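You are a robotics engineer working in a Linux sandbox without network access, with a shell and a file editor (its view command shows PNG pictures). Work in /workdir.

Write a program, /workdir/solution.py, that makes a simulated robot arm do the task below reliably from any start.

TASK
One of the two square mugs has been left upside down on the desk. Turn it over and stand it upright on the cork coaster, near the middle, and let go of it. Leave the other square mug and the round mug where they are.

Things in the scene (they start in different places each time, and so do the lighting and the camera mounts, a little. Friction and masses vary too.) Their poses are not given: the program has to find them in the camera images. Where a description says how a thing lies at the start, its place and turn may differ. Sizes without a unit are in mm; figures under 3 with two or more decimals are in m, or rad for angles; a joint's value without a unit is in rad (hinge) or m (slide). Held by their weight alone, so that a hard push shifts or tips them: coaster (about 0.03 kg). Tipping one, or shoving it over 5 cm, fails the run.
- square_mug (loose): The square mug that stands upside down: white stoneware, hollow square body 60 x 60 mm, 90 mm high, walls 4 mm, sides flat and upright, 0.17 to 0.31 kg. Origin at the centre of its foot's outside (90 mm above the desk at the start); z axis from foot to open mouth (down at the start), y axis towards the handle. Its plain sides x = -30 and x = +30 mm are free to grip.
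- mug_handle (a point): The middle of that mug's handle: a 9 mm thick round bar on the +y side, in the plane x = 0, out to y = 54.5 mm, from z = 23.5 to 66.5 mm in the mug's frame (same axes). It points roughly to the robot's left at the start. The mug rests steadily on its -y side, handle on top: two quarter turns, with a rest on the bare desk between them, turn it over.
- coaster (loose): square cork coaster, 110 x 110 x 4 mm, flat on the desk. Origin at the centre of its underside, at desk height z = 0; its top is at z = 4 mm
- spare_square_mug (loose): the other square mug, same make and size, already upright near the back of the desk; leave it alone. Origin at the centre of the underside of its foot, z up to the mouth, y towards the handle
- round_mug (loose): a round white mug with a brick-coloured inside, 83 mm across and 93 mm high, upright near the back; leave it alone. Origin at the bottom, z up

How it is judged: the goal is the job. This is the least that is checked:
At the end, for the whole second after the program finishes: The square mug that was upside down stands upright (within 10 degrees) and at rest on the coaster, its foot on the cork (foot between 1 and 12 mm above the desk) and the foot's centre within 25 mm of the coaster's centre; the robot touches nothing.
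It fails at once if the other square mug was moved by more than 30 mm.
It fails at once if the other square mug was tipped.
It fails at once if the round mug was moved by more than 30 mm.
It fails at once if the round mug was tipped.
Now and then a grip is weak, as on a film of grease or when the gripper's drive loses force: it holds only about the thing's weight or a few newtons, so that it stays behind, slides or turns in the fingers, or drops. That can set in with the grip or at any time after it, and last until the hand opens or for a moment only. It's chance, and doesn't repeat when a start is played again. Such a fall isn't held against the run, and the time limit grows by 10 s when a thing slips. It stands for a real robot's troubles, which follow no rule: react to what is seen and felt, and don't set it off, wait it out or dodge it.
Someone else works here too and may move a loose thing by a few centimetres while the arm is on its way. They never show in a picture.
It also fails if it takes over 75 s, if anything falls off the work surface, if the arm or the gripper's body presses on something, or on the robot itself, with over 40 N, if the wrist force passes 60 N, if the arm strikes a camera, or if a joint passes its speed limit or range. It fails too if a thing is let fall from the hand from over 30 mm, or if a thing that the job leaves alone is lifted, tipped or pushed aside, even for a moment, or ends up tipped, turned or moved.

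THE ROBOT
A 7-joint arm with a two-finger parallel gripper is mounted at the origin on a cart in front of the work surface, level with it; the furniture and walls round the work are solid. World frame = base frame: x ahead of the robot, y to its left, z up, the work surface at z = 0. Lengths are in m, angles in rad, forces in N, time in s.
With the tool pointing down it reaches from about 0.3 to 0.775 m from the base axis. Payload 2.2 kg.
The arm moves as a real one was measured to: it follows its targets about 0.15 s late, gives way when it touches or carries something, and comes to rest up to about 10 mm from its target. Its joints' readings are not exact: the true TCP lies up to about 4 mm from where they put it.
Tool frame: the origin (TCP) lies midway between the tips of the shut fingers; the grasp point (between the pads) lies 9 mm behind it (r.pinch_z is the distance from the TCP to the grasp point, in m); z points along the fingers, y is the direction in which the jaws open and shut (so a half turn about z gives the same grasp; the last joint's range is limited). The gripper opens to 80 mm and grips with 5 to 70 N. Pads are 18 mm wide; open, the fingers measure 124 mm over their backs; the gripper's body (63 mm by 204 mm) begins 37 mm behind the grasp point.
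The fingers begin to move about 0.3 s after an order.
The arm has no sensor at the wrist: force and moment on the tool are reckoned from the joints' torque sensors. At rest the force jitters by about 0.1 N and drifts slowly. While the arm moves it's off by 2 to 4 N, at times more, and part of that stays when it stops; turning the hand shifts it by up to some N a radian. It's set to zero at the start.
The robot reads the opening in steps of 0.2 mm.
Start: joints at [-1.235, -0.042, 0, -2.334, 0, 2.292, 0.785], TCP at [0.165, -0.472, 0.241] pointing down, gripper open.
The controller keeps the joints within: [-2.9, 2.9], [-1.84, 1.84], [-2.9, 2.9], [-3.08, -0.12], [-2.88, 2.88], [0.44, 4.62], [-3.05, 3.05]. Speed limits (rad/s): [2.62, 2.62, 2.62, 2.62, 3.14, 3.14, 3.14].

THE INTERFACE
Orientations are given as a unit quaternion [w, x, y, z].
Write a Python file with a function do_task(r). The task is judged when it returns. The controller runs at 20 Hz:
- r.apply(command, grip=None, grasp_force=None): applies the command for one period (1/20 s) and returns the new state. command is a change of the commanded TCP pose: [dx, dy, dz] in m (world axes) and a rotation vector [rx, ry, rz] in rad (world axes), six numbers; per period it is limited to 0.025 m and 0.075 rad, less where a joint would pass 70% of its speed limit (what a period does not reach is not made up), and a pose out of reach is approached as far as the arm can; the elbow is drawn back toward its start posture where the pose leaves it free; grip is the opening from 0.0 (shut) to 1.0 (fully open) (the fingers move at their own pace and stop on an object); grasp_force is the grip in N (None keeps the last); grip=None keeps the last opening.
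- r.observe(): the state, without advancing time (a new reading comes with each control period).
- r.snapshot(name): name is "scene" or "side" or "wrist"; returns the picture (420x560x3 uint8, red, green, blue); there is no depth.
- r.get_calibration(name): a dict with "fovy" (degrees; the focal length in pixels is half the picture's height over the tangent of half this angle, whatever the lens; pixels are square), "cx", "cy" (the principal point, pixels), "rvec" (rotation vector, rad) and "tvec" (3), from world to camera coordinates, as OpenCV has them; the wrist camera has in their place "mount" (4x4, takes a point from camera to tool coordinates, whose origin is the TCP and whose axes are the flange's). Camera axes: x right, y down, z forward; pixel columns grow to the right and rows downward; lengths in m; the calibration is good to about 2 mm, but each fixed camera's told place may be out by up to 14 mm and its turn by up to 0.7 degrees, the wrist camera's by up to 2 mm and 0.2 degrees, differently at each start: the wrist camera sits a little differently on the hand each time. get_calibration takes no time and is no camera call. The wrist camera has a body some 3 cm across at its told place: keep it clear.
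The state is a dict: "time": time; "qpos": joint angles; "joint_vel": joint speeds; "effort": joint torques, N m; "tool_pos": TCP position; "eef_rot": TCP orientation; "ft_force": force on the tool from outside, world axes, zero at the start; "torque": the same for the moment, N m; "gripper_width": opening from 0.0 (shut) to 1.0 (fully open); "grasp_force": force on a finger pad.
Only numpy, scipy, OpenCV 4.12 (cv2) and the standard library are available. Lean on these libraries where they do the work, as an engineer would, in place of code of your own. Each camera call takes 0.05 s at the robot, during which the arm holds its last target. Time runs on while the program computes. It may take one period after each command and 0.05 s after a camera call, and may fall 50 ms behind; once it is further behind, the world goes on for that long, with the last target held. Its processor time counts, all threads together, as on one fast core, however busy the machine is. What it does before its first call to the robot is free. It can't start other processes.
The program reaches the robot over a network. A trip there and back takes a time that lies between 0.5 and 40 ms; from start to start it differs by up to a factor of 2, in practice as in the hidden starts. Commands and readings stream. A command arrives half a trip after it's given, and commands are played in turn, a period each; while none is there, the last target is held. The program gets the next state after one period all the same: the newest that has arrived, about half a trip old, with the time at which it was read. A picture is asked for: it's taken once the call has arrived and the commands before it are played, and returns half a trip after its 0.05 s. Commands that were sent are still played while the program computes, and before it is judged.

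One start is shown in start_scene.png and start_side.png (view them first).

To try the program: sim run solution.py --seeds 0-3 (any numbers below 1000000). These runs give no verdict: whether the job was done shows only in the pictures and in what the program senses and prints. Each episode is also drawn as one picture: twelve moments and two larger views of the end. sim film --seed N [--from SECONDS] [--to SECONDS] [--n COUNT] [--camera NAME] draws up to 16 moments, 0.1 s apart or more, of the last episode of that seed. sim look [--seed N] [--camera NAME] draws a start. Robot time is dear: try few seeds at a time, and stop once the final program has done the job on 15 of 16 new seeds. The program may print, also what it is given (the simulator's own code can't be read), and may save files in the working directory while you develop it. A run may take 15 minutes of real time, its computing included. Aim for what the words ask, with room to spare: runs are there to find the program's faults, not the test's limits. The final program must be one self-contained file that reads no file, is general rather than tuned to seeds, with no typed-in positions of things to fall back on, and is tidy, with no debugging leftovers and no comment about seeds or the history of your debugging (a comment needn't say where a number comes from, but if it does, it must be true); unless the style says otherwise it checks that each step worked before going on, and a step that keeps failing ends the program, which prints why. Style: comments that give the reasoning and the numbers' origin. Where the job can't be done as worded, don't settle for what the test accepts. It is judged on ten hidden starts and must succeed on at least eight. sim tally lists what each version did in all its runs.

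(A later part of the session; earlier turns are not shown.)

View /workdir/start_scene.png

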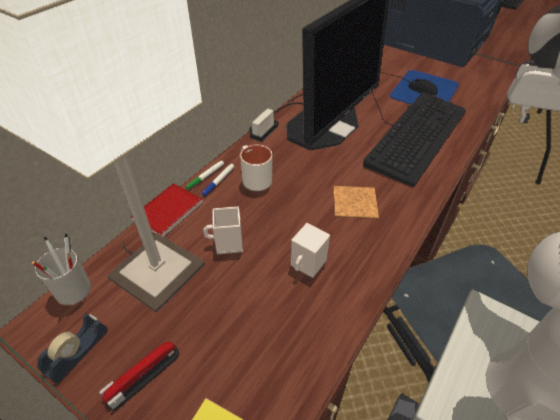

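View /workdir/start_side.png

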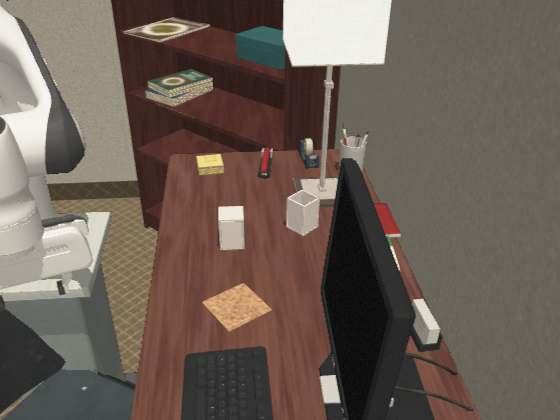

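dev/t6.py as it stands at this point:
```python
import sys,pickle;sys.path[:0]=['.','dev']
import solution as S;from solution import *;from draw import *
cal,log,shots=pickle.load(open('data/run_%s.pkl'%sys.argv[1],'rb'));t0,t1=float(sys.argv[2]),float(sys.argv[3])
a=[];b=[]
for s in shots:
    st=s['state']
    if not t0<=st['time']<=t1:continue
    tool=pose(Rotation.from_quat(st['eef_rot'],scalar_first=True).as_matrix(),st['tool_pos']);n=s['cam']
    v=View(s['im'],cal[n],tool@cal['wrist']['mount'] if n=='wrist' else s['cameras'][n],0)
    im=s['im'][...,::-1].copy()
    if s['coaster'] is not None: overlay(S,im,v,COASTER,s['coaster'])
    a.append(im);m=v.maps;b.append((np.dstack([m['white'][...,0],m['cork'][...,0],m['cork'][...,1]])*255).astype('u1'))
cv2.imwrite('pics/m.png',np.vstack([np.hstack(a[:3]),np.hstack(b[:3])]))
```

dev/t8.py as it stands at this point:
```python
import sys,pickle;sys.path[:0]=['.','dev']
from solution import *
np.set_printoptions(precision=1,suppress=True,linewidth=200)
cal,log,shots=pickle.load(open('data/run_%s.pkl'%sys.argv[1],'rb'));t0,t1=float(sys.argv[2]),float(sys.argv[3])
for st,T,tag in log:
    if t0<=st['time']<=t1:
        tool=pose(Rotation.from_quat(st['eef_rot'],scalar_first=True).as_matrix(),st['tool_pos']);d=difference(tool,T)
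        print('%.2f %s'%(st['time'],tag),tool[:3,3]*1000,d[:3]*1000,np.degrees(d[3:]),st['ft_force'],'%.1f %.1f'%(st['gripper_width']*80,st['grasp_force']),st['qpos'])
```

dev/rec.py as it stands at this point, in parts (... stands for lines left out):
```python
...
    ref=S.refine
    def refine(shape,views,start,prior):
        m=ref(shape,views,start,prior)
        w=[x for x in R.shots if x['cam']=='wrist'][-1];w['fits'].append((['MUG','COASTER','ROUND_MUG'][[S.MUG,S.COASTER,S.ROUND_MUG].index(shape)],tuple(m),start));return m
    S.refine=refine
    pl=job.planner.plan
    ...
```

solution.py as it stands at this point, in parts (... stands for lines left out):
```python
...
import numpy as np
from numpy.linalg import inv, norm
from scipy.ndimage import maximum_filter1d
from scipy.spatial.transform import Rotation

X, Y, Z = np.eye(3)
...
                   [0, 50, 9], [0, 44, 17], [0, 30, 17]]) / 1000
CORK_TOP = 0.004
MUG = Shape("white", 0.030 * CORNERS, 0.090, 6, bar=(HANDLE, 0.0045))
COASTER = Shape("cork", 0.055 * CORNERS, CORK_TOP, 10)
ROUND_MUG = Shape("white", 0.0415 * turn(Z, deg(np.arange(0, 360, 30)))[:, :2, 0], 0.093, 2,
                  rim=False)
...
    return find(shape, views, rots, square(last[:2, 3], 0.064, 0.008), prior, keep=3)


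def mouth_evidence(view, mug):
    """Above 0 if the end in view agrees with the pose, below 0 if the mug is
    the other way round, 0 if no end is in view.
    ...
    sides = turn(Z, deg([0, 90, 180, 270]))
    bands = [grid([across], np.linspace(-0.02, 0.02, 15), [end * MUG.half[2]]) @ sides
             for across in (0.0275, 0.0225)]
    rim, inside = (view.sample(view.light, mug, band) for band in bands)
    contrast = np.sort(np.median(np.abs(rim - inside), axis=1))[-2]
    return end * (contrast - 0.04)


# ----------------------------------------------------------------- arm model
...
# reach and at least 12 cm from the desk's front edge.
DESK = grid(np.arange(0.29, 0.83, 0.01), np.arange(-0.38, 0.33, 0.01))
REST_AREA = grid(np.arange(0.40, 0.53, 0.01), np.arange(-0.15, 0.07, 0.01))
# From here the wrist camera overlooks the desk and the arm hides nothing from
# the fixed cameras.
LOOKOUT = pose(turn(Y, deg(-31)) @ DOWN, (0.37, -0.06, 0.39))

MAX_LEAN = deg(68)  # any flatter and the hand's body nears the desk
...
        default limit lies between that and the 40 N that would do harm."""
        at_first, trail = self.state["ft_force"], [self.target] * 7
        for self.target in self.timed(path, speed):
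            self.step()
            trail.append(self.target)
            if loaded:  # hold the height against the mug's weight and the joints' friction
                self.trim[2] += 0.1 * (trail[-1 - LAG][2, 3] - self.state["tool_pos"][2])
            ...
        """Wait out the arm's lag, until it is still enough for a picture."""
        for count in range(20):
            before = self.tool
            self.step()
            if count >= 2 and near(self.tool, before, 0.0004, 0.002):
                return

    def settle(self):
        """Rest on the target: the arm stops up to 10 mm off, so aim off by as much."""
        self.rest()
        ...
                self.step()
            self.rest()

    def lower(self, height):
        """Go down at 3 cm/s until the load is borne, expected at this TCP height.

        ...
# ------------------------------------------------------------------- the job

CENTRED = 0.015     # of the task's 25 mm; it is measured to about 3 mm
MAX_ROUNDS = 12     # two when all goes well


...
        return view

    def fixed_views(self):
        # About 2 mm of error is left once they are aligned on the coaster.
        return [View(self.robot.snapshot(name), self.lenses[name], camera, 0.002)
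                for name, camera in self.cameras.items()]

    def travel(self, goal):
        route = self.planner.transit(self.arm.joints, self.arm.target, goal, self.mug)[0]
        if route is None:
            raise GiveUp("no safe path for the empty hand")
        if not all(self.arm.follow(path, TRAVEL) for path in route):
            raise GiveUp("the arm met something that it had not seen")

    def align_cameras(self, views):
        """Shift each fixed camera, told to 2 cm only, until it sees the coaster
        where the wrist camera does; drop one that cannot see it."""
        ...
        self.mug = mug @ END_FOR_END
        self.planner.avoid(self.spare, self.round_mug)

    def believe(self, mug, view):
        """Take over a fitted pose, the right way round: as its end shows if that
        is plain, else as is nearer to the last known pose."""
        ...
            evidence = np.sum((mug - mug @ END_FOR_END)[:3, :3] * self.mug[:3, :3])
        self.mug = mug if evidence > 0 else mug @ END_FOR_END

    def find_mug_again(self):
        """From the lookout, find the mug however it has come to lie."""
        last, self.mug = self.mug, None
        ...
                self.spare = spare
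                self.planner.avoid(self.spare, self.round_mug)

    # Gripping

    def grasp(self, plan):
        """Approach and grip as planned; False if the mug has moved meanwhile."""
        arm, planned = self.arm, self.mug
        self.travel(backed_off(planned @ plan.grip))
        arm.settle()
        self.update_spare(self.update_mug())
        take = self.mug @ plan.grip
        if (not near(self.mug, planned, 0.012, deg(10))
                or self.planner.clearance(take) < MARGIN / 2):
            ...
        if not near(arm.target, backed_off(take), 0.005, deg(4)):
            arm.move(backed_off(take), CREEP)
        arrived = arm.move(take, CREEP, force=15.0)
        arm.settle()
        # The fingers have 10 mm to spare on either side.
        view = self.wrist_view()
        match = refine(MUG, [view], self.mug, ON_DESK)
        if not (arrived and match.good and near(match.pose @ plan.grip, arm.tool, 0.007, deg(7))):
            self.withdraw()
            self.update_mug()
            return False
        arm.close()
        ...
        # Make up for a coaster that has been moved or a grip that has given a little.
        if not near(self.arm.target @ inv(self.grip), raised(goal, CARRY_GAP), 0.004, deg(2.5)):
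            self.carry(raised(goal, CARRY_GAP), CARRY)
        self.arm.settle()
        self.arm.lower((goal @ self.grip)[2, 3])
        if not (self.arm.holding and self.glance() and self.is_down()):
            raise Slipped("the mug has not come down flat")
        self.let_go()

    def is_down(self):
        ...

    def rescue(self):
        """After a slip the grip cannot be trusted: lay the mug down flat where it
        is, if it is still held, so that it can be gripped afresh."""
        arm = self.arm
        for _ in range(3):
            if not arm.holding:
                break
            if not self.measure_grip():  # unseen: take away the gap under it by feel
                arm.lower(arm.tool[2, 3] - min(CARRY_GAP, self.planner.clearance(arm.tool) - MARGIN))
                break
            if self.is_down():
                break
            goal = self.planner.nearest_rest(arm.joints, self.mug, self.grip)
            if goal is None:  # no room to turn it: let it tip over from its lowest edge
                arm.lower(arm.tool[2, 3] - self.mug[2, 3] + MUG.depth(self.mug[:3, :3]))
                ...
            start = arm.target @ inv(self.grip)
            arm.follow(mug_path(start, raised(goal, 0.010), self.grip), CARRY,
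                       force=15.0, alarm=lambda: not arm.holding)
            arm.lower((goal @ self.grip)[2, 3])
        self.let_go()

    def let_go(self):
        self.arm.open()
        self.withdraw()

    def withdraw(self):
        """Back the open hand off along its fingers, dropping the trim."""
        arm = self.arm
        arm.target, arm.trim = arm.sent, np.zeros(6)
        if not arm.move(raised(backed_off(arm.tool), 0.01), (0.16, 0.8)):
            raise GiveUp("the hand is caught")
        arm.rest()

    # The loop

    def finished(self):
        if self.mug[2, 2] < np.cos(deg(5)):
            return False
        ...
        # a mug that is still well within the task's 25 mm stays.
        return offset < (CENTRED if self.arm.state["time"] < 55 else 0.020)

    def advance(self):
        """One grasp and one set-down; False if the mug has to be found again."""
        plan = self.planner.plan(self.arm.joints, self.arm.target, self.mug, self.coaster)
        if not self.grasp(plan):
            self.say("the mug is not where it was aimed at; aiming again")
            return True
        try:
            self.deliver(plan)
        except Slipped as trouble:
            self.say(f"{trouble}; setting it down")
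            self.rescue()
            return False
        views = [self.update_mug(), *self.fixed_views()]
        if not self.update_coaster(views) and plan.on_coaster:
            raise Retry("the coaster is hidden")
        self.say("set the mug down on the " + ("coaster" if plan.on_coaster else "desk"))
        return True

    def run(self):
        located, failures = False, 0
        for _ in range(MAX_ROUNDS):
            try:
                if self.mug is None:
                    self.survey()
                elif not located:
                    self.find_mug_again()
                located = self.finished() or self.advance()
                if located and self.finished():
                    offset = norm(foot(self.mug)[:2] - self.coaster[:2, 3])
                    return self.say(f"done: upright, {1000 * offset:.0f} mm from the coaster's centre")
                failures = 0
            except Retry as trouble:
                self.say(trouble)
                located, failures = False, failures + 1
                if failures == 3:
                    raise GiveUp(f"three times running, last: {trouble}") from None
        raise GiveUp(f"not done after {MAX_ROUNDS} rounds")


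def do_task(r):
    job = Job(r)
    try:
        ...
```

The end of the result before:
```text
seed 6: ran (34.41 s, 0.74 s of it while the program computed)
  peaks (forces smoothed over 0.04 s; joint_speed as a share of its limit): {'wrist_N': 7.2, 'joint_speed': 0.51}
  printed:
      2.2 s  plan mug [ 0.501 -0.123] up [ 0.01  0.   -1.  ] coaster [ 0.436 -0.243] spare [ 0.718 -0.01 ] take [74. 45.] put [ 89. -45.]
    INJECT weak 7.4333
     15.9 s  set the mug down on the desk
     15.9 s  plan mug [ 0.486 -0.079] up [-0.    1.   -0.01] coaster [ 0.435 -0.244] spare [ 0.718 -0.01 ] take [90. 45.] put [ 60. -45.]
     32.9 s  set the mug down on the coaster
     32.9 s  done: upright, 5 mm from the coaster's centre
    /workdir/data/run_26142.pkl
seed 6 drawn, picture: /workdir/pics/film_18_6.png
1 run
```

```bash
cd /workdir; python3 dev/show.py 26142 | awk 'NR%3==0' | cut -c1-150; sim run dev/rec.py --seeds 10-15 | grep -v drawn
```

```text
7.43 grasp w80.0 f0  M [ 500.4 -119.8   44.5] hit 496 miss 0 seen 598 d 1.6 0.2 low -0.6 tilt 0.1 ev 0.000
8.74 glance w59.7 f5  M [ 501.9 -120.9   46.8] hit 452 miss 0 seen 455 d 0.1 0.3 low 1.4 tilt 0.7 ev 0.000
10.19 glance w59.7 f5  M [ 503.4 -117.6   70.9] hit 453 miss 0 seen 457 d 0.1 0.2 low 18.3 tilt 20.2 ev 0.000
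11.59 glance w59.7 f5  M [483.4 -87.7  50.5] hit 424 miss 0 seen 422 d 0.1 0.1 low 13.9 tilt 8.5 ev 0.000
15.95 update_mug w80.0 f0  M [486.2 -78.5  28.2] hit 587 miss 0 seen 587 d 2.6 0.4 low -2.1 tilt 0.3 ev 0.000 C [ 435.5 -243.5    1.8] hit 243 miss 0 
22.25 grasp w59.3 f50  M [491.7 -77.3  29.6] hit 463 miss 0 seen 622 d 1.8 0.8 low -1.0 tilt 0.6 ev 0.454
23.40 glance w59.3 f50  M [500.6 -78.   42.7] hit 464 miss 0 seen 623 d 0.1 0.1 low 11.7 tilt 1.4 ev 0.473
24.81 glance w59.3 f50  M [497.1 -84.8  70.7] hit 699 miss 0 seen 777 d 0.1 0.2 low 17.5 tilt 44.8 ev 0.583
26.26 glance w59.3 f50  M [493.2 -83.6  62.4] hit 702 miss 0 seen 776 d 0.0 0.0 low 16.0 tilt 2.3 ev 0.951
27.66 glance w59.3 f50  M [ 443.1 -238.4   69.5] hit 702 miss 0 seen 776 d 0.1 0.1 low 24.1 tilt 0.7 ev 0.976
28.45 glance w59.3 f50  M [ 440.7 -244.7   69.6] hit 702 miss 0 seen 776 d 0.0 0.0 low 23.9 tilt 0.9 ev 0.980
32.90 update_mug w80.0 f0  M [ 426.7 -235.6   46.1] hit 596 miss 0 seen 643 d 1.7 1.2 low 0.6 tilt 0.8 ev 0.931 C [ 430.8 -237.5    1. ] hit 568 miss 
seed 10: ran (35.63 s, 0.96 s of it while the program computed)
  peaks (forces smoothed over 0.04 s; joint_speed as a share of its limit): {'wrist_N': 7.15, 'joint_speed': 0.5}
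  printed:
      2.2 s  plan mug [0.472 0.069] up [-0. -0. -1.] coaster [ 0.44  -0.228] spare [0.592 0.168] take [75. 30.] put [105. -60.]
     16.7 s  set the mug down on the desk
     16.7 s  plan mug [0.436 0.029] up [-0.    1.    0.01] coaster [ 0.439 -0.228] spare [0.603 0.146] take [105.  37.] put [ 60. -53.]
     34.0 s  set the mug down on the coaster
     34.0 s  done: upright, 7 mm from the coaster's centre
    /workdir/data/run_44010.pkl
seed 11: ran (34.81 s, 0.72 s of it while the program computed)
  peaks (forces smoothed over 0.04 s; joint_speed as a share of its limit): {'wrist_N': 6.83, 'joint_speed': 0.5}
  printed:
      2.2 s  plan mug [ 0.456 -0.044] up [-0.   -0.01 -1.  ] coaster [ 0.543 -0.27 ] spare [ 0.702 -0.03 ] take [56. 46.] put [101. -45.]
     16.4 s  set the mug down on the desk
     16.4 s  plan mug [ 0.456 -0.039] up [0. 1. 0.] coaster [ 0.543 -0.27 ] spare [ 0.702 -0.03 ] take [102.  37.] put [ 42. -53.]
     33.3 s  set the mug down on the coaster
     33.3 s  done: upright, 8 mm from the coaster's centre
    /workdir/data/run_52515.pkl
seed 12: ran (60.89 s, 1.37 s of it while the program computed)
  peaks (forces smoothed over 0.04 s; joint_speed as a share of its limit): {'wrist_N': 9.26, 'joint_speed': 0.53}
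  printed:
      2.1 s  plan mug [0.558 0.03 ] up [ 0.   -0.01 -1.  ] coaster [ 0.536 -0.224] spare [0.728 0.023] take [45. -7.] put [105.  -8.]
     14.7 s  set the mug down on the desk
     14.7 s  plan mug [0.497 0.016] up [ 0.01 -0.01 -1.  ] coaster [ 0.536 -0.224] spare [0.73  0.029] take [106.  45.] put [106. -45.]
     27.4 s  set the mug down on the desk
     27.4 s  plan mug [0.496 0.021] up [0.   1.   0.01] coaster [ 0.536 -0.224] spare [0.73  0.029] take [106.  37.] put [ 46. -52.]
     35.6 s  the mug has slipped; setting it down
     42.7 s  plan mug [0.509 0.028] up [ 0.    1.   -0.02] coaster [ 0.537 -0.226] spare [0.73  0.029] take [105.  39.] put [ 46. -53.]
     59.4 s  set the mug down on the coaster
     59.4 s  done: upright, 5 mm from the coaster's centre
    /workdir/data/run_78521.pkl
seed 13: ran (48.61 s, 1.1 s of it while the program computed)
  peaks (forces smoothed over 0.04 s; joint_speed as a share of its limit): {'wrist_N': 8.18, 'joint_speed': 0.66}; upsets: ['square_mug was moved 32 mm at 3.4 s']
  printed:
      2.1 s  plan mug [0.63  0.048] up [ 0.01 -0.01 -1.  ] coaster [ 0.555 -0.294] spare [0.733 0.045] take [-15. -22.] put [ 14. -22.]
      5.8 s  the mug is not where it was aimed at; aiming again
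      5.8 s  plan mug [0.613 0.027] up [-0. -0. -1.] coaster [ 0.555 -0.294] spare [0.735 0.052] take [75. -7.] put [105.  -8.]
     18.1 s  set the mug down on the desk
     18.1 s  plan mug [ 0.513 -0.001] up [-0. -0. -1.] coaster [ 0.555 -0.294] spare [0.734 0.049] take [104.  53.] put [104. -38.]
     31.1 s  set the mug down on the desk
     31.1 s  plan mug [0.505 0.   ] up [0.01 1.   0.  ] coaster [ 0.555 -0.294] spare [0.734 0.049] take [105.  37.] put [ 31. -53.]
     47.0 s  set the mug down on the coaster
     47.0 s  done: upright, 9 mm from the coaster's centre
    /workdir/data/run_72225.pkl
seed 14: ran (35.7 s, 0.54 s of it while the program computed)
  peaks (forces smoothed over 0.04 s; joint_speed as a share of its limit): {'wrist_N': 6.91, 'joint_speed': 0.51}
  printed:
      2.2 s  plan mug [ 0.524 -0.044] up [ 0.01 -0.01 -1.  ] coaster [ 0.594 -0.272] spare [0.678 0.042] take [87. 30.] put [ 88. -60.]
     15.8 s  set the mug down on the desk
     15.8 s  plan mug [ 0.488 -0.067] up [0. 1. 0.] coaster [ 0.594 -0.272] spare [0.678 0.042] take [87. 45.] put [ -3. -45.]
     34.2 s  set the mug down on the coaster
     34.2 s  done: upright, 2 mm from the coaster's centre
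    /workdir/data/run_86633.pkl
seed 15: ran (5.87 s, 0.54 s of it while the program computed)
  peaks (forces smoothed over 0.04 s; joint_speed as a share of its limit): {'wrist_N': 1.76, 'joint_speed': 0.43}
  printed:
      2.2 s  two square mugs are not to be seen
      3.2 s  two square mugs are not to be seen
      4.2 s  two square mugs are not to be seen
      4.2 s  giving up: three times running, last: two square mugs are not to be seen
    /workdir/data/run_2834.pkl
6 run
```

```bash
cd /workdir; python3 dev/t6.py 2834 0 3; cp pics/m.png pics/m2.png; python3 - <<'E'
import pickle,numpy as np
cal,log,shots=pickle.load(open('data/run_2834.pkl','rb'))
for k,m,a in shots[0]['fits']:print(k,m[0][:3,3].round(3),m[0][:2,1].round(2),np.round(m[1:]))
print()
cal,log,shots=pickle.load(open('data/run_44010.pkl','rb'))
for s in shots:
  for k,m,a in s['fits']:
    if k=='MUG' and m[0][0,3]>.55:print(s['state']['time'],k,m[0][:3,3].round(3),m[0][:2,1].round(2),np.round(m[1:]))
E
python3 dev/show.py 78521 32 43;python3 dev/t8.py 78521 34.4 36 | cut -c1-125
```

View /workdir/pics/m2.png

View /workdir/pics/m.png

```text
COASTER [ 0.554 -0.303  0.002] [0.07 1.  ] [237.   0. 237.]
COASTER [ 0.554 -0.303  0.002] [-1.    0.07] [237.   0. 237.]
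COASTER [ 0.562 -0.303  0.002] [0.04 1.  ] [109.  66. 235.]
COASTER [ 0.534 -0.292  0.002] [0.01 1.  ] [137.   1. 138.]
COASTER [ 0.534 -0.292  0.002] [0.03 1.  ] [138.   1. 138.]
COASTER [ 0.534 -0.292  0.002] [0.04 1.  ] [138.   0. 138.]
COASTER [ 0.547 -0.299  0.002] [0.08 1.  ] [175.   1. 176.]
COASTER [ 0.547 -0.299  0.002] [0.08 1.  ] [175.   1. 176.]
COASTER [ 0.547 -0.299  0.002] [0.08 1.  ] [175.   1. 176.]
MUG [0.675 0.052 0.045] [-0.79  0.61] [330.  72. 517.]
MUG [0.675 0.052 0.045] [ 0.79 -0.61] [314.  71. 494.]
MUG [0.675 0.052 0.046] [-0.62 -0.78] [308. 109. 530.]
MUG [0.675 0.052 0.046] [0.62 0.79] [300. 115. 524.]
MUG [0.492 0.149 0.045] [0.14 0.99] [334.  84. 503.]
MUG [0.492 0.149 0.045] [-0.14 -0.99] [335.  88. 508.]

2.1583 MUG [0.592 0.168 0.045] [ 0.96 -0.27] [306.  38. 529.]
2.1583 MUG [0.592 0.168 0.044] [-0.26 -0.96] [303.  49. 488.]
2.1583 MUG [0.592 0.168 0.045] [0.27 0.96] [302.  61. 501.]
2.1583 MUG [0.592 0.168 0.045] [ 0.96 -0.27] [306.  38. 529.]
2.1583 MUG [0.592 0.168 0.044] [-0.26 -0.96] [303.  49. 488.]
2.1583 MUG [0.592 0.168 0.045] [0.27 0.96] [302.  61. 501.]
2.1583 MUG [0.592 0.168 0.045] [-0.96  0.27] [306. 100. 542.]
2.1583 MUG [0.596 0.168 0.047] [-0.14  0.99] [236.  78. 491.]
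2.1583 MUG [0.596 0.168 0.046] [-0.97 -0.24] [231. 102. 514.]
5.9583 MUG [0.591 0.159 0.045] [ 0.7  -0.72] [122.   0. 122.]
5.9583 MUG [0.603 0.146 0.045] [ 0.71 -0.7 ] [136.   0. 136.]
5.9583 MUG [0.612 0.131 0.045] [ 0.65 -0.76] [105.   0. 123.]
32.76 grasp w80.0 f0  M [498.7  23.9  28.6] hit 429 miss 0 seen 626 d 1.4 0.1 low -2.0 tilt 0.6 ev 0.100
33.48 grasp w59.3 f50  M [500.4  23.6  28.7] hit 435 miss 0 seen 638 d 1.7 0.7 low -1.8 tilt 0.6 ev 0.098
33.59 glance w59.5 f20  M [500.3  23.7  28.9] hit 437 miss 0 seen 640 d 0.2 0.2 low -1.6 tilt 0.5 ev 0.079
34.06 glance w59.5 f20  M [502.8  22.9  30.5] hit 470 miss 0 seen 627 d 0.4 0.2 low 0.3 tilt 0.3 ev 0.094
34.62 glance w59.5 f20  M [508.4  29.2  36.5] hit 577 miss 0 seen 676 d 7.4 6.8 low 0.6 tilt 7.0 ev 0.166
35.09 glance w59.3 f50  M [509.4  30.   45.6] hit 619 miss 0 seen 815 d 3.3 0.6 low 7.1 tilt 10.9 ev 0.276
35.65 glance w59.3 f50  M [506.1  28.2  51.2] hit 797 miss 0 seen 869 d 0.0 0.1 low 9.5 tilt 15.9 ev 0.325
35.72 measure_grip w59.3 f50  M [506.3  28.   51. ] hit 940 miss 0 seen 1151 d 5.7 0.3 low 9.3 tilt 15.8 ev 0.267
37.51 measure_grip w59.3 f50  M [506.8  29.5  32.5] hit 603 miss 0 seen 936 d 8.0 2.6 low -3.1 tilt 7.2 ev 0.144
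42.73 find_mug_again w80.0 f0  M [508.9  27.7  29.6] hit 506 miss 0 seen 506 d 2.5 3.5 low -1.4 tilt 1.2 ev 0.000 C [ 537.3 -225.6    2.7] hit 486 miss 2 seen 489 d 2.2 0.9
32.1 rest | 32.3 settle | 32.4 rest | 32.8 close | 33.5 follow | 34.3 rest | 34.7 follow | 35.1 rest | 36.0 follow | 36.8 lower | 37.4 rest | 37.8 open | 38.4 follow | 39.3 rest | 39.6 follow | 42.4 rest
34.41 rest [508.6  34.4  52.1] [ 8.5  0.7 -6.3] [ 0.6 -1.4 -0.1] [-1.6 -1.3 -3.3] 59.5 19.9 [ 0.5  0.5 -0.3 -2.3 -1.   2.5  0
34.46 rest [509.   34.5  52.9] [ 8.9  0.8 -5.5] [ 0.7 -1.5 -0.1] [-0.9 -1.6 -2.6] 59.5 19.9 [ 0.5  0.5 -0.3 -2.3 -1.   2.5  0
34.51 rest [509.1  34.5  53.3] [ 9.   0.8 -5.1] [ 0.7 -1.5 -0.1] [-0.8 -1.9 -2.6] 59.5 19.9 [ 0.5  0.5 -0.3 -2.3 -1.   2.5  0
34.56 rest [509.   34.5  53.4] [ 8.9  0.8 -5. ] [ 0.7 -1.5 -0.1] [-0.4 -1.3 -3.2] 59.5 19.9 [ 0.5  0.5 -0.3 -2.3 -1.   2.5  0
34.67 follow [508.9  34.6  53.3] [ 8.8  0.9 -5.2] [ 0.5 -1.5 -0.1] [-0.5 -1.3 -3.1] 59.5 19.9 [ 0.5  0.5 -0.3 -2.3 -1.   2.5 
34.73 follow [508.9  34.6  53.3] [ 8.7  1.1 -5.6] [ 0.1 -1.6 -0.1] [-0.  -1.4 -3.2] 59.5 19.9 [ 0.5  0.5 -0.3 -2.3 -1.   2.5 
34.77 follow [509.   34.6  53.7] [ 8.8  1.4 -6.1] [-0.7 -1.8 -0.1] [ 0.5 -1.5 -3.6] 59.5 19.9 [ 0.5  0.5 -0.3 -2.3 -1.   2.5 
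34.83 follow [509.4  34.5  54.6] [ 9.1  1.7 -6.2] [-1.8 -2.1 -0. ] [-0.7 -0.8 -2.5] 59.5 19.9 [ 0.5  0.5 -0.3 -2.3 -1.   2.5 
34.88 follow [509.9  34.1  56.1] [ 9.5  1.9 -6. ] [-3.1 -2.5  0.1] [-0.6 -0.2 -2.9] 59.5 19.9 [ 0.5  0.5 -0.3 -2.3 -1.   2.5 
34.92 follow [510.3  33.5  58.1] [ 9.7  2.  -5.5] [-4.7 -2.8  0. ] [-0.5 -0.7 -2.8] 59.5 19.9 [ 0.5  0.4 -0.3 -2.3 -1.   2.5 
34.98 follow [510.5  33.1  60.2] [ 9.7  2.4 -5.1] [-6.3 -3.1 -0. ] [-0.  -0.4 -2.4] 59.3 50.0 [ 0.5  0.4 -0.3 -2.3 -1.   2.5 
35.02 follow [510.6  33.   62.2] [ 9.6  3.2 -5.1] [-7.7 -3.4 -0.1] [-1.5  1.7 -4.1] 59.3 50.0 [ 0.5  0.4 -0.3 -2.3 -1.   2.5 
35.14 rest [511.4  29.9  66.6] [10.5  0.1 -0.7] [-4.4 -2.2 -0.2] [ 0.3  0.9 -3. ] 59.3 50.0 [ 0.5  0.4 -0.3 -2.3 -0.9  2.6 -0
35.19 rest [512.   26.9  68.8] [11.  -2.9  1.5] [-3.1 -1.8 -0.3] [ 1.1 -0.5 -2.2] 59.3 50.0 [ 0.5  0.4 -0.3 -2.3 -0.9  2.6 -0
35.24 rest [512.2  24.1  70.6] [11.2 -5.7  3.3] [-2.3 -1.6 -0.2] [ 0.3 -1.1 -0.3] 59.3 50.0 [ 0.5  0.4 -0.3 -2.3 -0.9  2.6 -0
35.29 rest [511.8  22.8  71.7] [10.8 -7.   4.4] [-1.8 -1.5 -0.2] [-0.7 -0.8 -2.3] 59.3 50.0 [ 0.5  0.4 -0.3 -2.3 -0.9  2.6 -0
35.34 rest [511.   23.   71.9] [10.  -6.8  4.6] [-1.5 -1.5 -0.1] [-0.3  0.5 -3. ] 59.3 50.0 [ 0.4  0.4 -0.3 -2.3 -0.9  2.6 -0
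35.39 rest [510.   24.2  71.6] [ 9.  -5.6  4.3] [-1.3 -1.4 -0.1] [-0.4 -0.1 -2.9] 59.3 50.0 [ 0.4  0.4 -0.3 -2.3 -0.9  2.6 -0
35.44 rest [509.1  25.9  71. ] [ 8.1 -3.9  3.7] [-1.2 -1.3  0. ] [-0.3 -0.3 -3.8] 59.3 50.0 [ 0.4  0.4 -0.3 -2.3 -0.9  2.6 -0
35.49 rest [508.5  27.4  70.5] [ 7.5 -2.4  3.2] [-1.2 -1.2  0.1] [ 0.9  1.1 -2. ] 59.3 50.0 [ 0.4  0.4 -0.3 -2.3 -0.9  2.6 -0
35.54 rest [508.2  28.3  70.3] [ 7.3 -1.5  3. ] [-1.1 -1.2  0.2] [ 1.6  2.4 -0.9] 59.3 50.0 [ 0.4  0.4 -0.3 -2.3 -0.9  2.6 -0
35.59 rest [508.2  28.5  70.3] [ 7.2 -1.3  3. ] [-1.1 -1.2  0.2] [ 1.5  2.4 -0.7] 59.3 50.0 [ 0.4  0.4 -0.3 -2.3 -0.9  2.6 -0
36.00 follow [508.2  28.5  70.3] [ 7.2 -1.3  3. ] [-0.9 -1.2  0.2] [ 1.6  1.9 -0.5] 59.3 50.0 [ 0.4  0.4 -0.3 -2.3 -0.9  2.6
```

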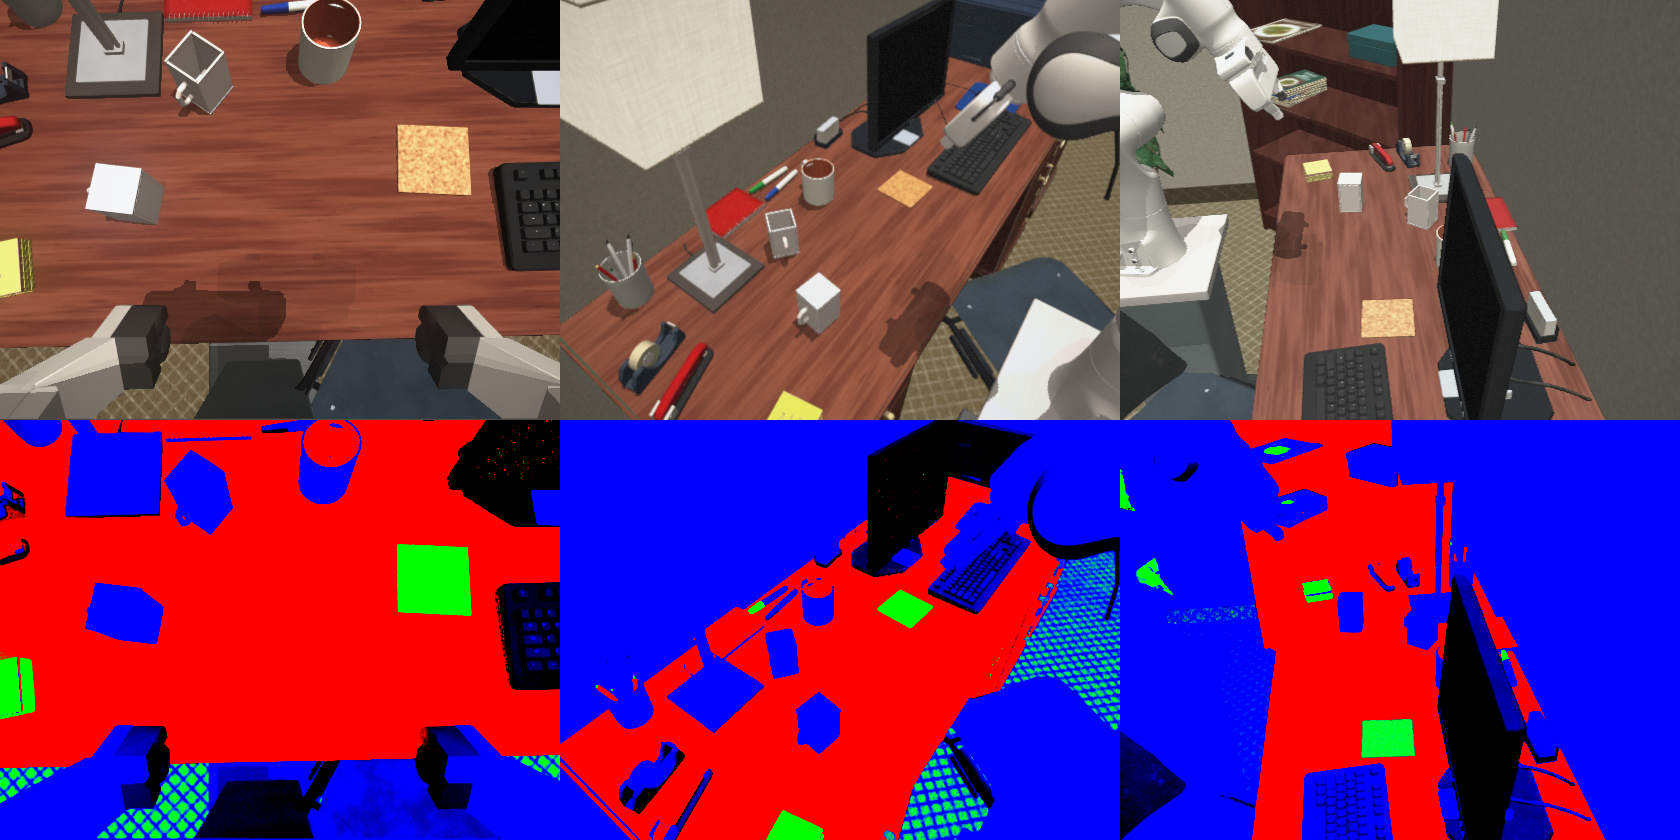

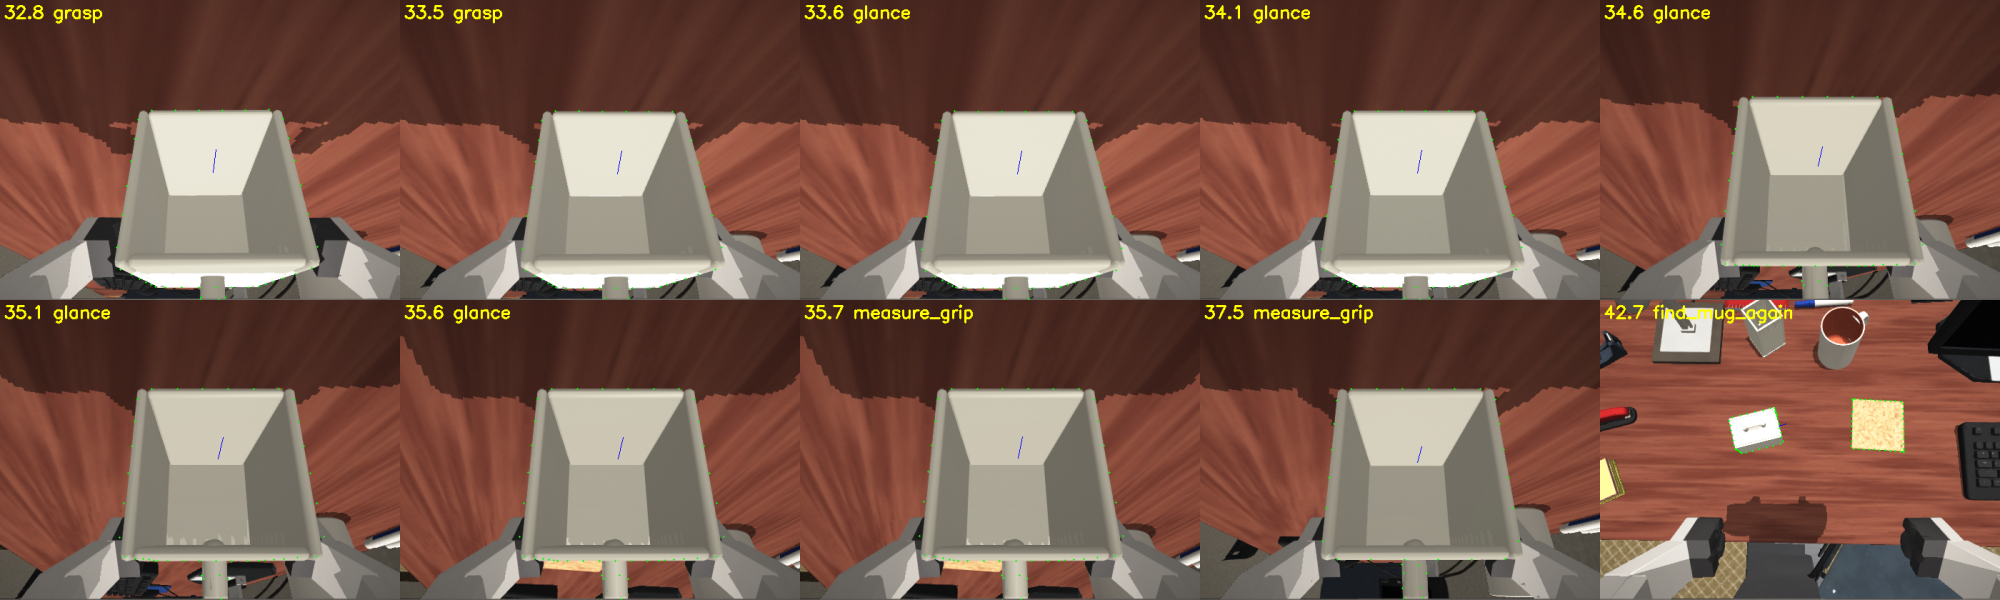

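```bash
cd /workdir; python3 - <<'E'
s=open('solution.py').read()
def rep(a,b):
    global s
    assert s.count(a)==1,a
    s=s.replace(a,b)
def between(a,b,new):
    global s
    i=s.index(a);j=s.index(b,i);s=s[:i]+new+s[j:]
rep("from scipy.spatial","from scipy.optimize import least_squares\nfrom scipy.spatial")
rep("""COASTER = Shape(""","""BODY = Shape("white", 0.030 * CORNERS, 0.090, 6)
COASTER = Shape(""")
between("def find(","def mouth_evidence",'''def find(shape, views, rots, places, prior, keep=4, handle=np.zeros(3)):
    """The best good pose of a thing that rests at one of the places, or None.

    `handle` is where its y axis is expected to point; it only breaks ties."""
    centres = np.insert(places, 2, shape.half[2] + shape.core[:, 2].mean(), axis=1)
    colour = views[0].sample(views[0].maps[shape.colour], np.eye(4), centres[None])[0]
    poses = shape.resting(rots[:, None], places[colour[:, 1] < 0.5])
    matches = [match for match in search(shape, views, poses, prior, keep) if match.good]
    if not matches:
        return None
    return max(matches, key=lambda match: match.score + 6 * match.pose[:3, 1] @ handle).pose


def pushed(last):
    """The turns and places of a thing that may have been pushed a few centimetres."""
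    level = levelled(last[:3, :3], max(FLAT, key=lambda axis: last[2, :3] @ axis))
    rot = level if np.sum(level * last[:3, :3]) > 2.9 else last[:3, :3]  # unless it leans
    return turn(Z, deg(np.arange(-40, 41, 10))) @ rot, square(last[:2, 3], 0.064, 0.008)


def track(shape, views, last):
    """Match a flat-lying thing that the arm may largely hide.  A few edges fit
    many places, so a new place must be clearly better than the last one."""
    rots, places = pushed(last)
    best = refine(shape, views, shape.resting(rots[len(rots) // 2], last[:2, 3]), UNMOVED)
    if best.hit > 0.8 * best.seen:
        return best
    views = sorted(views, key=lambda view: -view.sample(
        view.maps[shape.colour], last[None], shape.core)[..., 0].sum())
    for match in search(shape, views, shape.resting(rots[:, None], places), ON_DESK, keep=2):
        if match.good and match.score > best.score + max(0.25 * match.hit, 30):
            best = match
    return best


def aligned(view, things):
    """The pose from which a fixed camera sees the things where the wrist camera
    puts them, or None if it cannot see the first of them."""
    points, pixels = [], []
    for shape, where in things:
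        seen = find(shape, [view], where[None, :3, :3], square(where[:2, 3], 0.04, 0.005),
                    ON_PLANE, keep=1)
        if seen is not None:
            points.append(transform(where, shape.hull))
            pixels.append(view.pixels(seen, shape.hull))
        elif not points:
            return None
    points, pixels = np.concatenate(points), np.concatenate(pixels)
    told = np.r_[[0.014] * 3, deg([0.7] * 3)]  # how far the calibration may be out

    def misfit(change):
        seen = transform(inv(displaced(view.camera, change * told)), points)
        return np.r_[(view.focal * seen[:, :2] / seen[:, 2:] + view.centre - pixels).ravel(), change]
    return displaced(view.camera, least_squares(misfit, np.zeros(6)).x * told)


''')
rep("""    rim, inside = (view.sample(view.light, mug, band) for band in bands)
""","""    rim, inside = (view.sample(view.light, mug, band) for band in bands)
    if np.mean(rim == 0) > 0.25:  # outside the picture
        return 0.0
""")
rep("LOOKOUT = pose(turn(Y, deg(-31)) @ DOWN, (0.37, -0.06, 0.39))","""LOOKOUTS = pose(turn(Y, deg(-34)) @ DOWN, [(0.36, -0.06, 0.40), (0.38, 0.05, 0.37), (0.35, -0.17, 0.38)])""")
rep("""# From here the wrist camera overlooks the desk and the arm hides nothing from
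# the fixed cameras.""","""# From the first of these the wrist camera overlooks the desk and the arm hides
# nothing from the fixed cameras; the others give a second and third opinion.""")
between("    def align_cameras","    def believe",'''    def overview(self, lookout):
        self.travel(lookout)
        self.arm.rest()
        return [self.wrist_view(), *self.fixed_views()]

    def survey(self, lookout):
        """Find the coaster and the three mugs, and align the fixed cameras on them."""
        wrist, *fixed = self.overview(lookout)
        things, places = [], DESK
        for shape, name, yaws in ((COASTER, "the coaster", 9), (BODY, "a square mug", 9),
                                  (BODY, "a second square mug", 9), (ROUND_MUG, "the round mug", 1)):
            where = find(shape, [wrist], all_yaws(np.eye(3))[:yaws], places, ON_DESK)
            if where is None:
                raise Retry(f"{name} is not to be seen")
            things.append((shape, where))
            places = places[norm(places - where[:2, 3], axis=1) > 0.06]
        coaster, *bodies, round_mug = (where for _, where in things)
        spare, mug = sorted(bodies, key=lambda body: -mouth_evidence(wrist, body))
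        if mouth_evidence(wrist, spare) < mouth_evidence(wrist, mug) + 0.03:
            raise Retry("it is not plain which mug is upside down")

        views = [wrist]
        for name, view in zip(list(self.cameras), fixed):
            view.camera = self.cameras[name] = aligned(view, things[:3])
            if view.camera is None:
                del self.cameras[name]
            else:
                views.append(view)

        def with_handle(body, expected):
            poses = body @ pose(all_yaws(np.eye(3), 90))
            score = compare(MUG, views, poses, 0.001).score
            return poses[(score + 8 * poses[:, :3, 1] @ expected).argmax()]
        # The task says that the handle points roughly to the left; that breaks ties.
        self.mug, self.coaster = with_handle(mug, Y) @ END_FOR_END, coaster
        self.spare, self.round_mug = with_handle(spare, np.zeros(3)), round_mug
        self.planner.avoid(self.spare, self.round_mug)

''')
between("    def find_mug_again","    # Gripping",'''    def find_mug_again(self, lookout):
        """Find the mug however it has come to lie: near its last place, or anywhere."""
        arm, last = self.arm, self.mug
        # Its place being unknown, first rise above the height of any mug.
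        arm.move(raised(arm.target, max(0.14 - arm.target[2, 3], 0)), TRAVEL)
        views = self.overview(lookout)
        self.update_coaster(views)
        self.update_others(views)
        places = DESK
        for other in (self.spare, self.round_mug):
            places = places[norm(places - other[:2, 3], axis=1) > 0.06]
        rots = np.concatenate([all_yaws(rot, 12) for rot in LIES])
        for reach in (0.15, np.inf):
            mug = find(MUG, views, rots, places[norm(places - last[:2, 3], axis=1) < reach],
                       ASKEW, keep=10, handle=last[:3, 1])
            if mug is not None:
                return self.believe(mug, views[0])
        raise Retry("the mug is not to be seen")

    def look_round(self):
        """Measure the resting mug from close by, and whatever else can be seen.
        True if that includes the coaster."""
        views = [self.wrist_view(), *self.fixed_views()]
        mug = find(MUG, views[:1], *pushed(self.mug), ON_DESK, keep=3)
        if mug is None:
            raise Retry("the mug is not where it should be")
        self.believe(mug, views[0])
        self.update_others(views)
        return self.update_coaster(views)

    def update_coaster(self, views):
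        match = track(COASTER, views, self.coaster)
        if match.good:
            self.coaster = match.pose
        return match.good

    def update_others(self, views):
        """Follow the other mugs, but only if they have plainly left their places."""
        others = [self.spare, self.round_mug]
        for i, shape in enumerate((MUG, ROUND_MUG)):
            if check(shape, views, others[i]).refuted:
                match = track(shape, views, others[i])
                apart = [norm(match.pose[:2, 3] - thing[:2, 3]) for thing in (self.mug, others[1 - i])]
                if match.good and match.hit > 150 and min(apart) > 0.06:
                    others[i] = match.pose
        self.spare, self.round_mug = others
        self.planner.avoid(*others)

''')
rep("""        path = self""" if False else """    def travel(self, goal):
        route = self.planner.transit(self.arm.joints, self.arm.target, goal, self.mug)[0]""","""    def travel(self, goal, mug=None):
        route = self.planner.transit(self.arm.joints, self.arm.target, goal, mug)[0]""")
rep("""        self.travel(backed_off(planned @ plan.grip))
        arm.settle()
        self.update_spare(self.update_mug())
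""","""        self.travel(backed_off(planned @ plan.grip), planned)
        arm.settle(0.006)
        self.look_round()
""")
rep("""        arm.settle()
        # The fingers""","""        arm.settle(0.003)
        # The fingers""")
rep("""            self.update_mug()
            return False""","""            self.look_round()
            return False""")
rep("""        self.arm.settle()
        self.arm.lower((goal""","""        self.arm.lower((goal""")
between("    def settle(","    def lower(",'''    def settle(self, tolerance):
        """Rest on the target: the arm stops up to 10 mm off, so aim off by as much."""
        self.rest()
        for allowed in (tolerance, tolerance + 0.0015):
            if near(self.target, self.tool, allowed, deg(2.5)):
                return
            error = difference(self.target, self.tool)
            for _ in range(3):
                self.trim += error / 3
                self.step()
            self.rest()

    def relax(self):
        """Drop the trim that was for a load or for friction, without moving."""
        play = np.r_[[0.010] * 3, deg([3] * 3)]
        offset = difference(self.sent, self.tool)
        self.trim = offset - np.clip(offset, -play, play)
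        self.target = displaced(self.sent, -self.trim)

''')
rep("""            self.step()
            heights.append(""","""            # Friction changes sides on the way down; keep the line and the lean.
            self.trim += 0.13 * difference(self.target, self.tool) * [1, 1, 0, 1, 1, 1]
            self.step()
            heights.append(""")
rep('''        """Back the open hand off along its fingers, dropping the trim."""''','''        """Back the open hand off along its fingers."""''')
rep("        arm.target, arm.trim = arm.sent, np.zeros(6)\n","        arm.relax()\n")
rep("""        is, if it is still held, so that it can be gripped afresh.\"\"\"
        arm = self.arm
""","""        is, if it is still held, so that it can be gripped afresh.  True if it was
        seen to lie flat before the hand opened.\"\"\"
        arm, flat = self.arm, False
""")
rep("""            if self.is_down():
                break
""","""            flat = self.is_down()
            if flat:
                break
""")
rep("""            arm.lower((goal @ self.grip)[2, 3])
        self.let_go()
""","""            arm.lower((goal @ self.grip)[2, 3])
        self.let_go()
        return flat
""")
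between("    def advance(","def do_task",'''    def advance(self):
        """One grasp and one set-down; raises Retry if the mug must be sought anew."""
        plan = self.planner.plan(self.arm.joints, self.arm.target, self.mug, self.coaster)
        if not self.grasp(plan):
            self.say("the mug is not where it was aimed at; aiming again")
            return
        try:
            self.deliver(plan)
            self.say("set the mug down on the " + ("coaster" if plan.on_coaster else "desk"))
        except Slipped as trouble:
            self.say(f"{trouble}; putting it down")
            if not self.rescue():
                raise Retry("the mug may have fallen") from None
        if not self.look_round() and self.finished():
            raise Retry("the coaster is hidden")

    def locate(self):
        """Look from one lookout after another until everything is found."""
        for lookout in LOOKOUTS:
            try:
                return self.survey(lookout) if self.mug is None else self.find_mug_again(lookout)
            except Retry as trouble:
                self.say(trouble)
        raise GiveUp("not found from any lookout")

    def run(self):
        self.locate()
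        for _ in range(MAX_ROUNDS):
            try:
                self.advance()
            except Retry as trouble:
                self.say(trouble)
                self.locate()
            if self.finished():
                return self.say(f"done: upright, {1000 * self.offset():.0f} mm from the coaster's centre")
        raise GiveUp(f"not done after {MAX_ROUNDS} tries")


''')
between("    def finished(","    def advance(",'''    def offset(self):
        return norm(foot(self.mug)[:2] - self.coaster[:2, 3])

    def finished(self):
        # Setting it down again takes about 13 of the 75 s; if they are not left,
        # a mug that is still within the task's 25 mm stays.
        allowed = CENTRED if self.arm.state["time"] < 57 else 0.021
        return self.mug[2, 2] > np.cos(deg(5)) and self.offset() < allowed

''')
rep("once they are aligned on the coaster","once they are aligned")
rep("MAX_ROUNDS = 12     # two when all goes well","MAX_ROUNDS = 10     # two when all goes well")
open('solution.py','w').write(s)
s=open('dev/rec.py').read()
rep("['MUG','COASTER','ROUND_MUG'][[S.MUG,S.COASTER,S.ROUND_MUG]","['MUG','COASTER','ROUND_MUG','BODY'][[S.MUG,S.COASTER,S.ROUND_MUG,S.BODY]")
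open('dev/rec.py','w').write(s)
E
sed -i 's/LOOKOUT/LOOKOUTS[0]/g' dev/t3.py
cat > dev/t9.py <<'E'
exec(open('dev/t1.py').read().split("cal,log,shots=")[0])
import os
out=[]
for f in sorted(glob.glob('data/run_*'),key=os.path.getmtime)[-int(sys.argv[1]):]:
    cal,log,shots=pickle.load(open(f,'rb'))
    j=Job(Fake(cal,('',shots[0]['state'],{s['cam']:s['im'] for s in shots[:3]})));j.travel=lambda g:None;j.arm.rest=lambda:None
    t=time.process_time()
    try:j.survey(None)
    except Retry as e: print(f,e);continue
    t=time.process_time()-t;V=[j.wrist_view(),*j.fixed_views()]
    hs=lambda T:np.sort(compare(MUG,V,T@pose(all_yaws(np.eye(3),90)),.001).score)[::-1][:2].round()
    print(f[9:14],'%.2f'%t,len(V),'yaw',np.degrees(np.arctan2(j.mug[1,1],j.mug[0,1])).round(),hs(j.mug),hs(j.spare),'ev %.2f %.2f'%(mouth_evidence(V[0],j.mug),mouth_evidence(V[0],j.spare)),*['%d/%d/%d'%check(sh,V,T)[1:] for sh,T in ((MUG,j.mug),(MUG,j.spare),(ROUND_MUG,j.round_mug),(COASTER,j.coaster))],j.round_mug[:2,3])
    im=shots[0]['im'][...,::-1].copy()
    for sh,T in ((MUG,j.mug),(MUG,j.spare),(COASTER,j.coaster),(ROUND_MUG,j.round_mug)):overlay(S,im,V[0],sh,T)
    out.append(im[:300,60:510])
out+=[out[0]*0]*(-len(out)%4);cv2.imwrite('pics/m.png',np.vstack([np.hstack(out[i:i+4]) for i in range(0,len(out),4)]))
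for L in LOOKOUTS: print(j.planner.transit(POSTURE,joint_frames(POSTURE)[6]@FLANGE,L,None)[1])
E
python3 dev/t9.py 16
```

View /workdir/pics/m.png

```text
import 1.282008885 260
70900 0.41 3 yaw 66.0 [484. 391.] [387. 375.] ev 0.03 0.55 483/0/523 387/0/495 203/0/204 505/4/510 [ 0.7704 -0.2072]
73996 0.33 2 yaw 85.0 [356. 316.] [290. 254.] ev 0.04 0.54 356/0/414 289/0/330 203/4/217 388/0/388 [ 0.7372 -0.1568]
58722 0.32 3 yaw 118.0 [485. 414.] [402. 333.] ev 0.03 0.58 485/0/496 426/12/507 206/3/256 576/0/576 [ 0.7301 -0.122 ]
45463 0.33 3 yaw 59.0 [514. 371.] [344. 286.] ev 0.04 0.82 514/0/541 344/0/404 208/28/221 579/0/580 [ 0.7497 -0.1734]
73273 0.33 3 yaw 57.0 [498. 401.] [427. 364.] ev 0.02 0.70 497/0/539 426/0/517 202/0/216 554/0/554 [ 0.7531 -0.1591]
37384 0.36 3 yaw 62.0 [471. 392.] [406. 344.] ev 0.04 0.74 471/0/521 421/7/485 239/0/257 589/0/589 [ 0.7237 -0.1361]
26142 0.33 3 yaw 74.0 [506. 394.] [347. 302.] ev 0.04 0.79 506/0/554 371/11/457 258/0/259 563/0/565 [ 0.7137 -0.1507]
44010 0.35 3 yaw 74.0 [492. 402.] [418. 364.] ev 0.03 0.38 491/0/514 418/0/531 226/22/260 590/0/591 [ 0.7387 -0.1277]
52515 0.33 3 yaw 57.0 [492. 372.] [380. 340.] ev 0.04 0.56 491/0/540 381/1/471 211/0/250 523/4/527 [ 0.7258 -0.1505]
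72225 0.27 3 yaw 74.0 [402. 347.] [284. 273.] ev 0.03 0.41 402/0/500 283/0/421 220/2/223 545/0/545 [ 0.7441 -0.2031]
2834. 0.25 3 yaw 82.0 [488. 453.] [448. 390.] ev 0.03 0.95 488/0/498 449/0/513 252/0/253 547/0/548 [ 0.7257 -0.1373]
78521 0.26 3 yaw 45.0 [522. 412.] [314. 251.] ev 0.03 0.64 522/0/539 350/18/426 263/1/267 478/1/480 [ 0.7037 -0.1337]
86633 0.22 3 yaw 85.0 [493. 363.] [470. 375.] ev 0.02 0.28 492/0/540 469/0/528 209/0/211 553/0/553 [ 0.7326 -0.1717]
[-0.2477 -0.9928  0.049  -2.8744  0.2485  2.4522  0.4308]
[-0.0301 -0.9013  0.2078 -2.9071  0.1547  2.6032  0.8258]
[-0.4258 -0.8391 -0.1059 -2.8246  0.3353  2.4864  0.0525]
```

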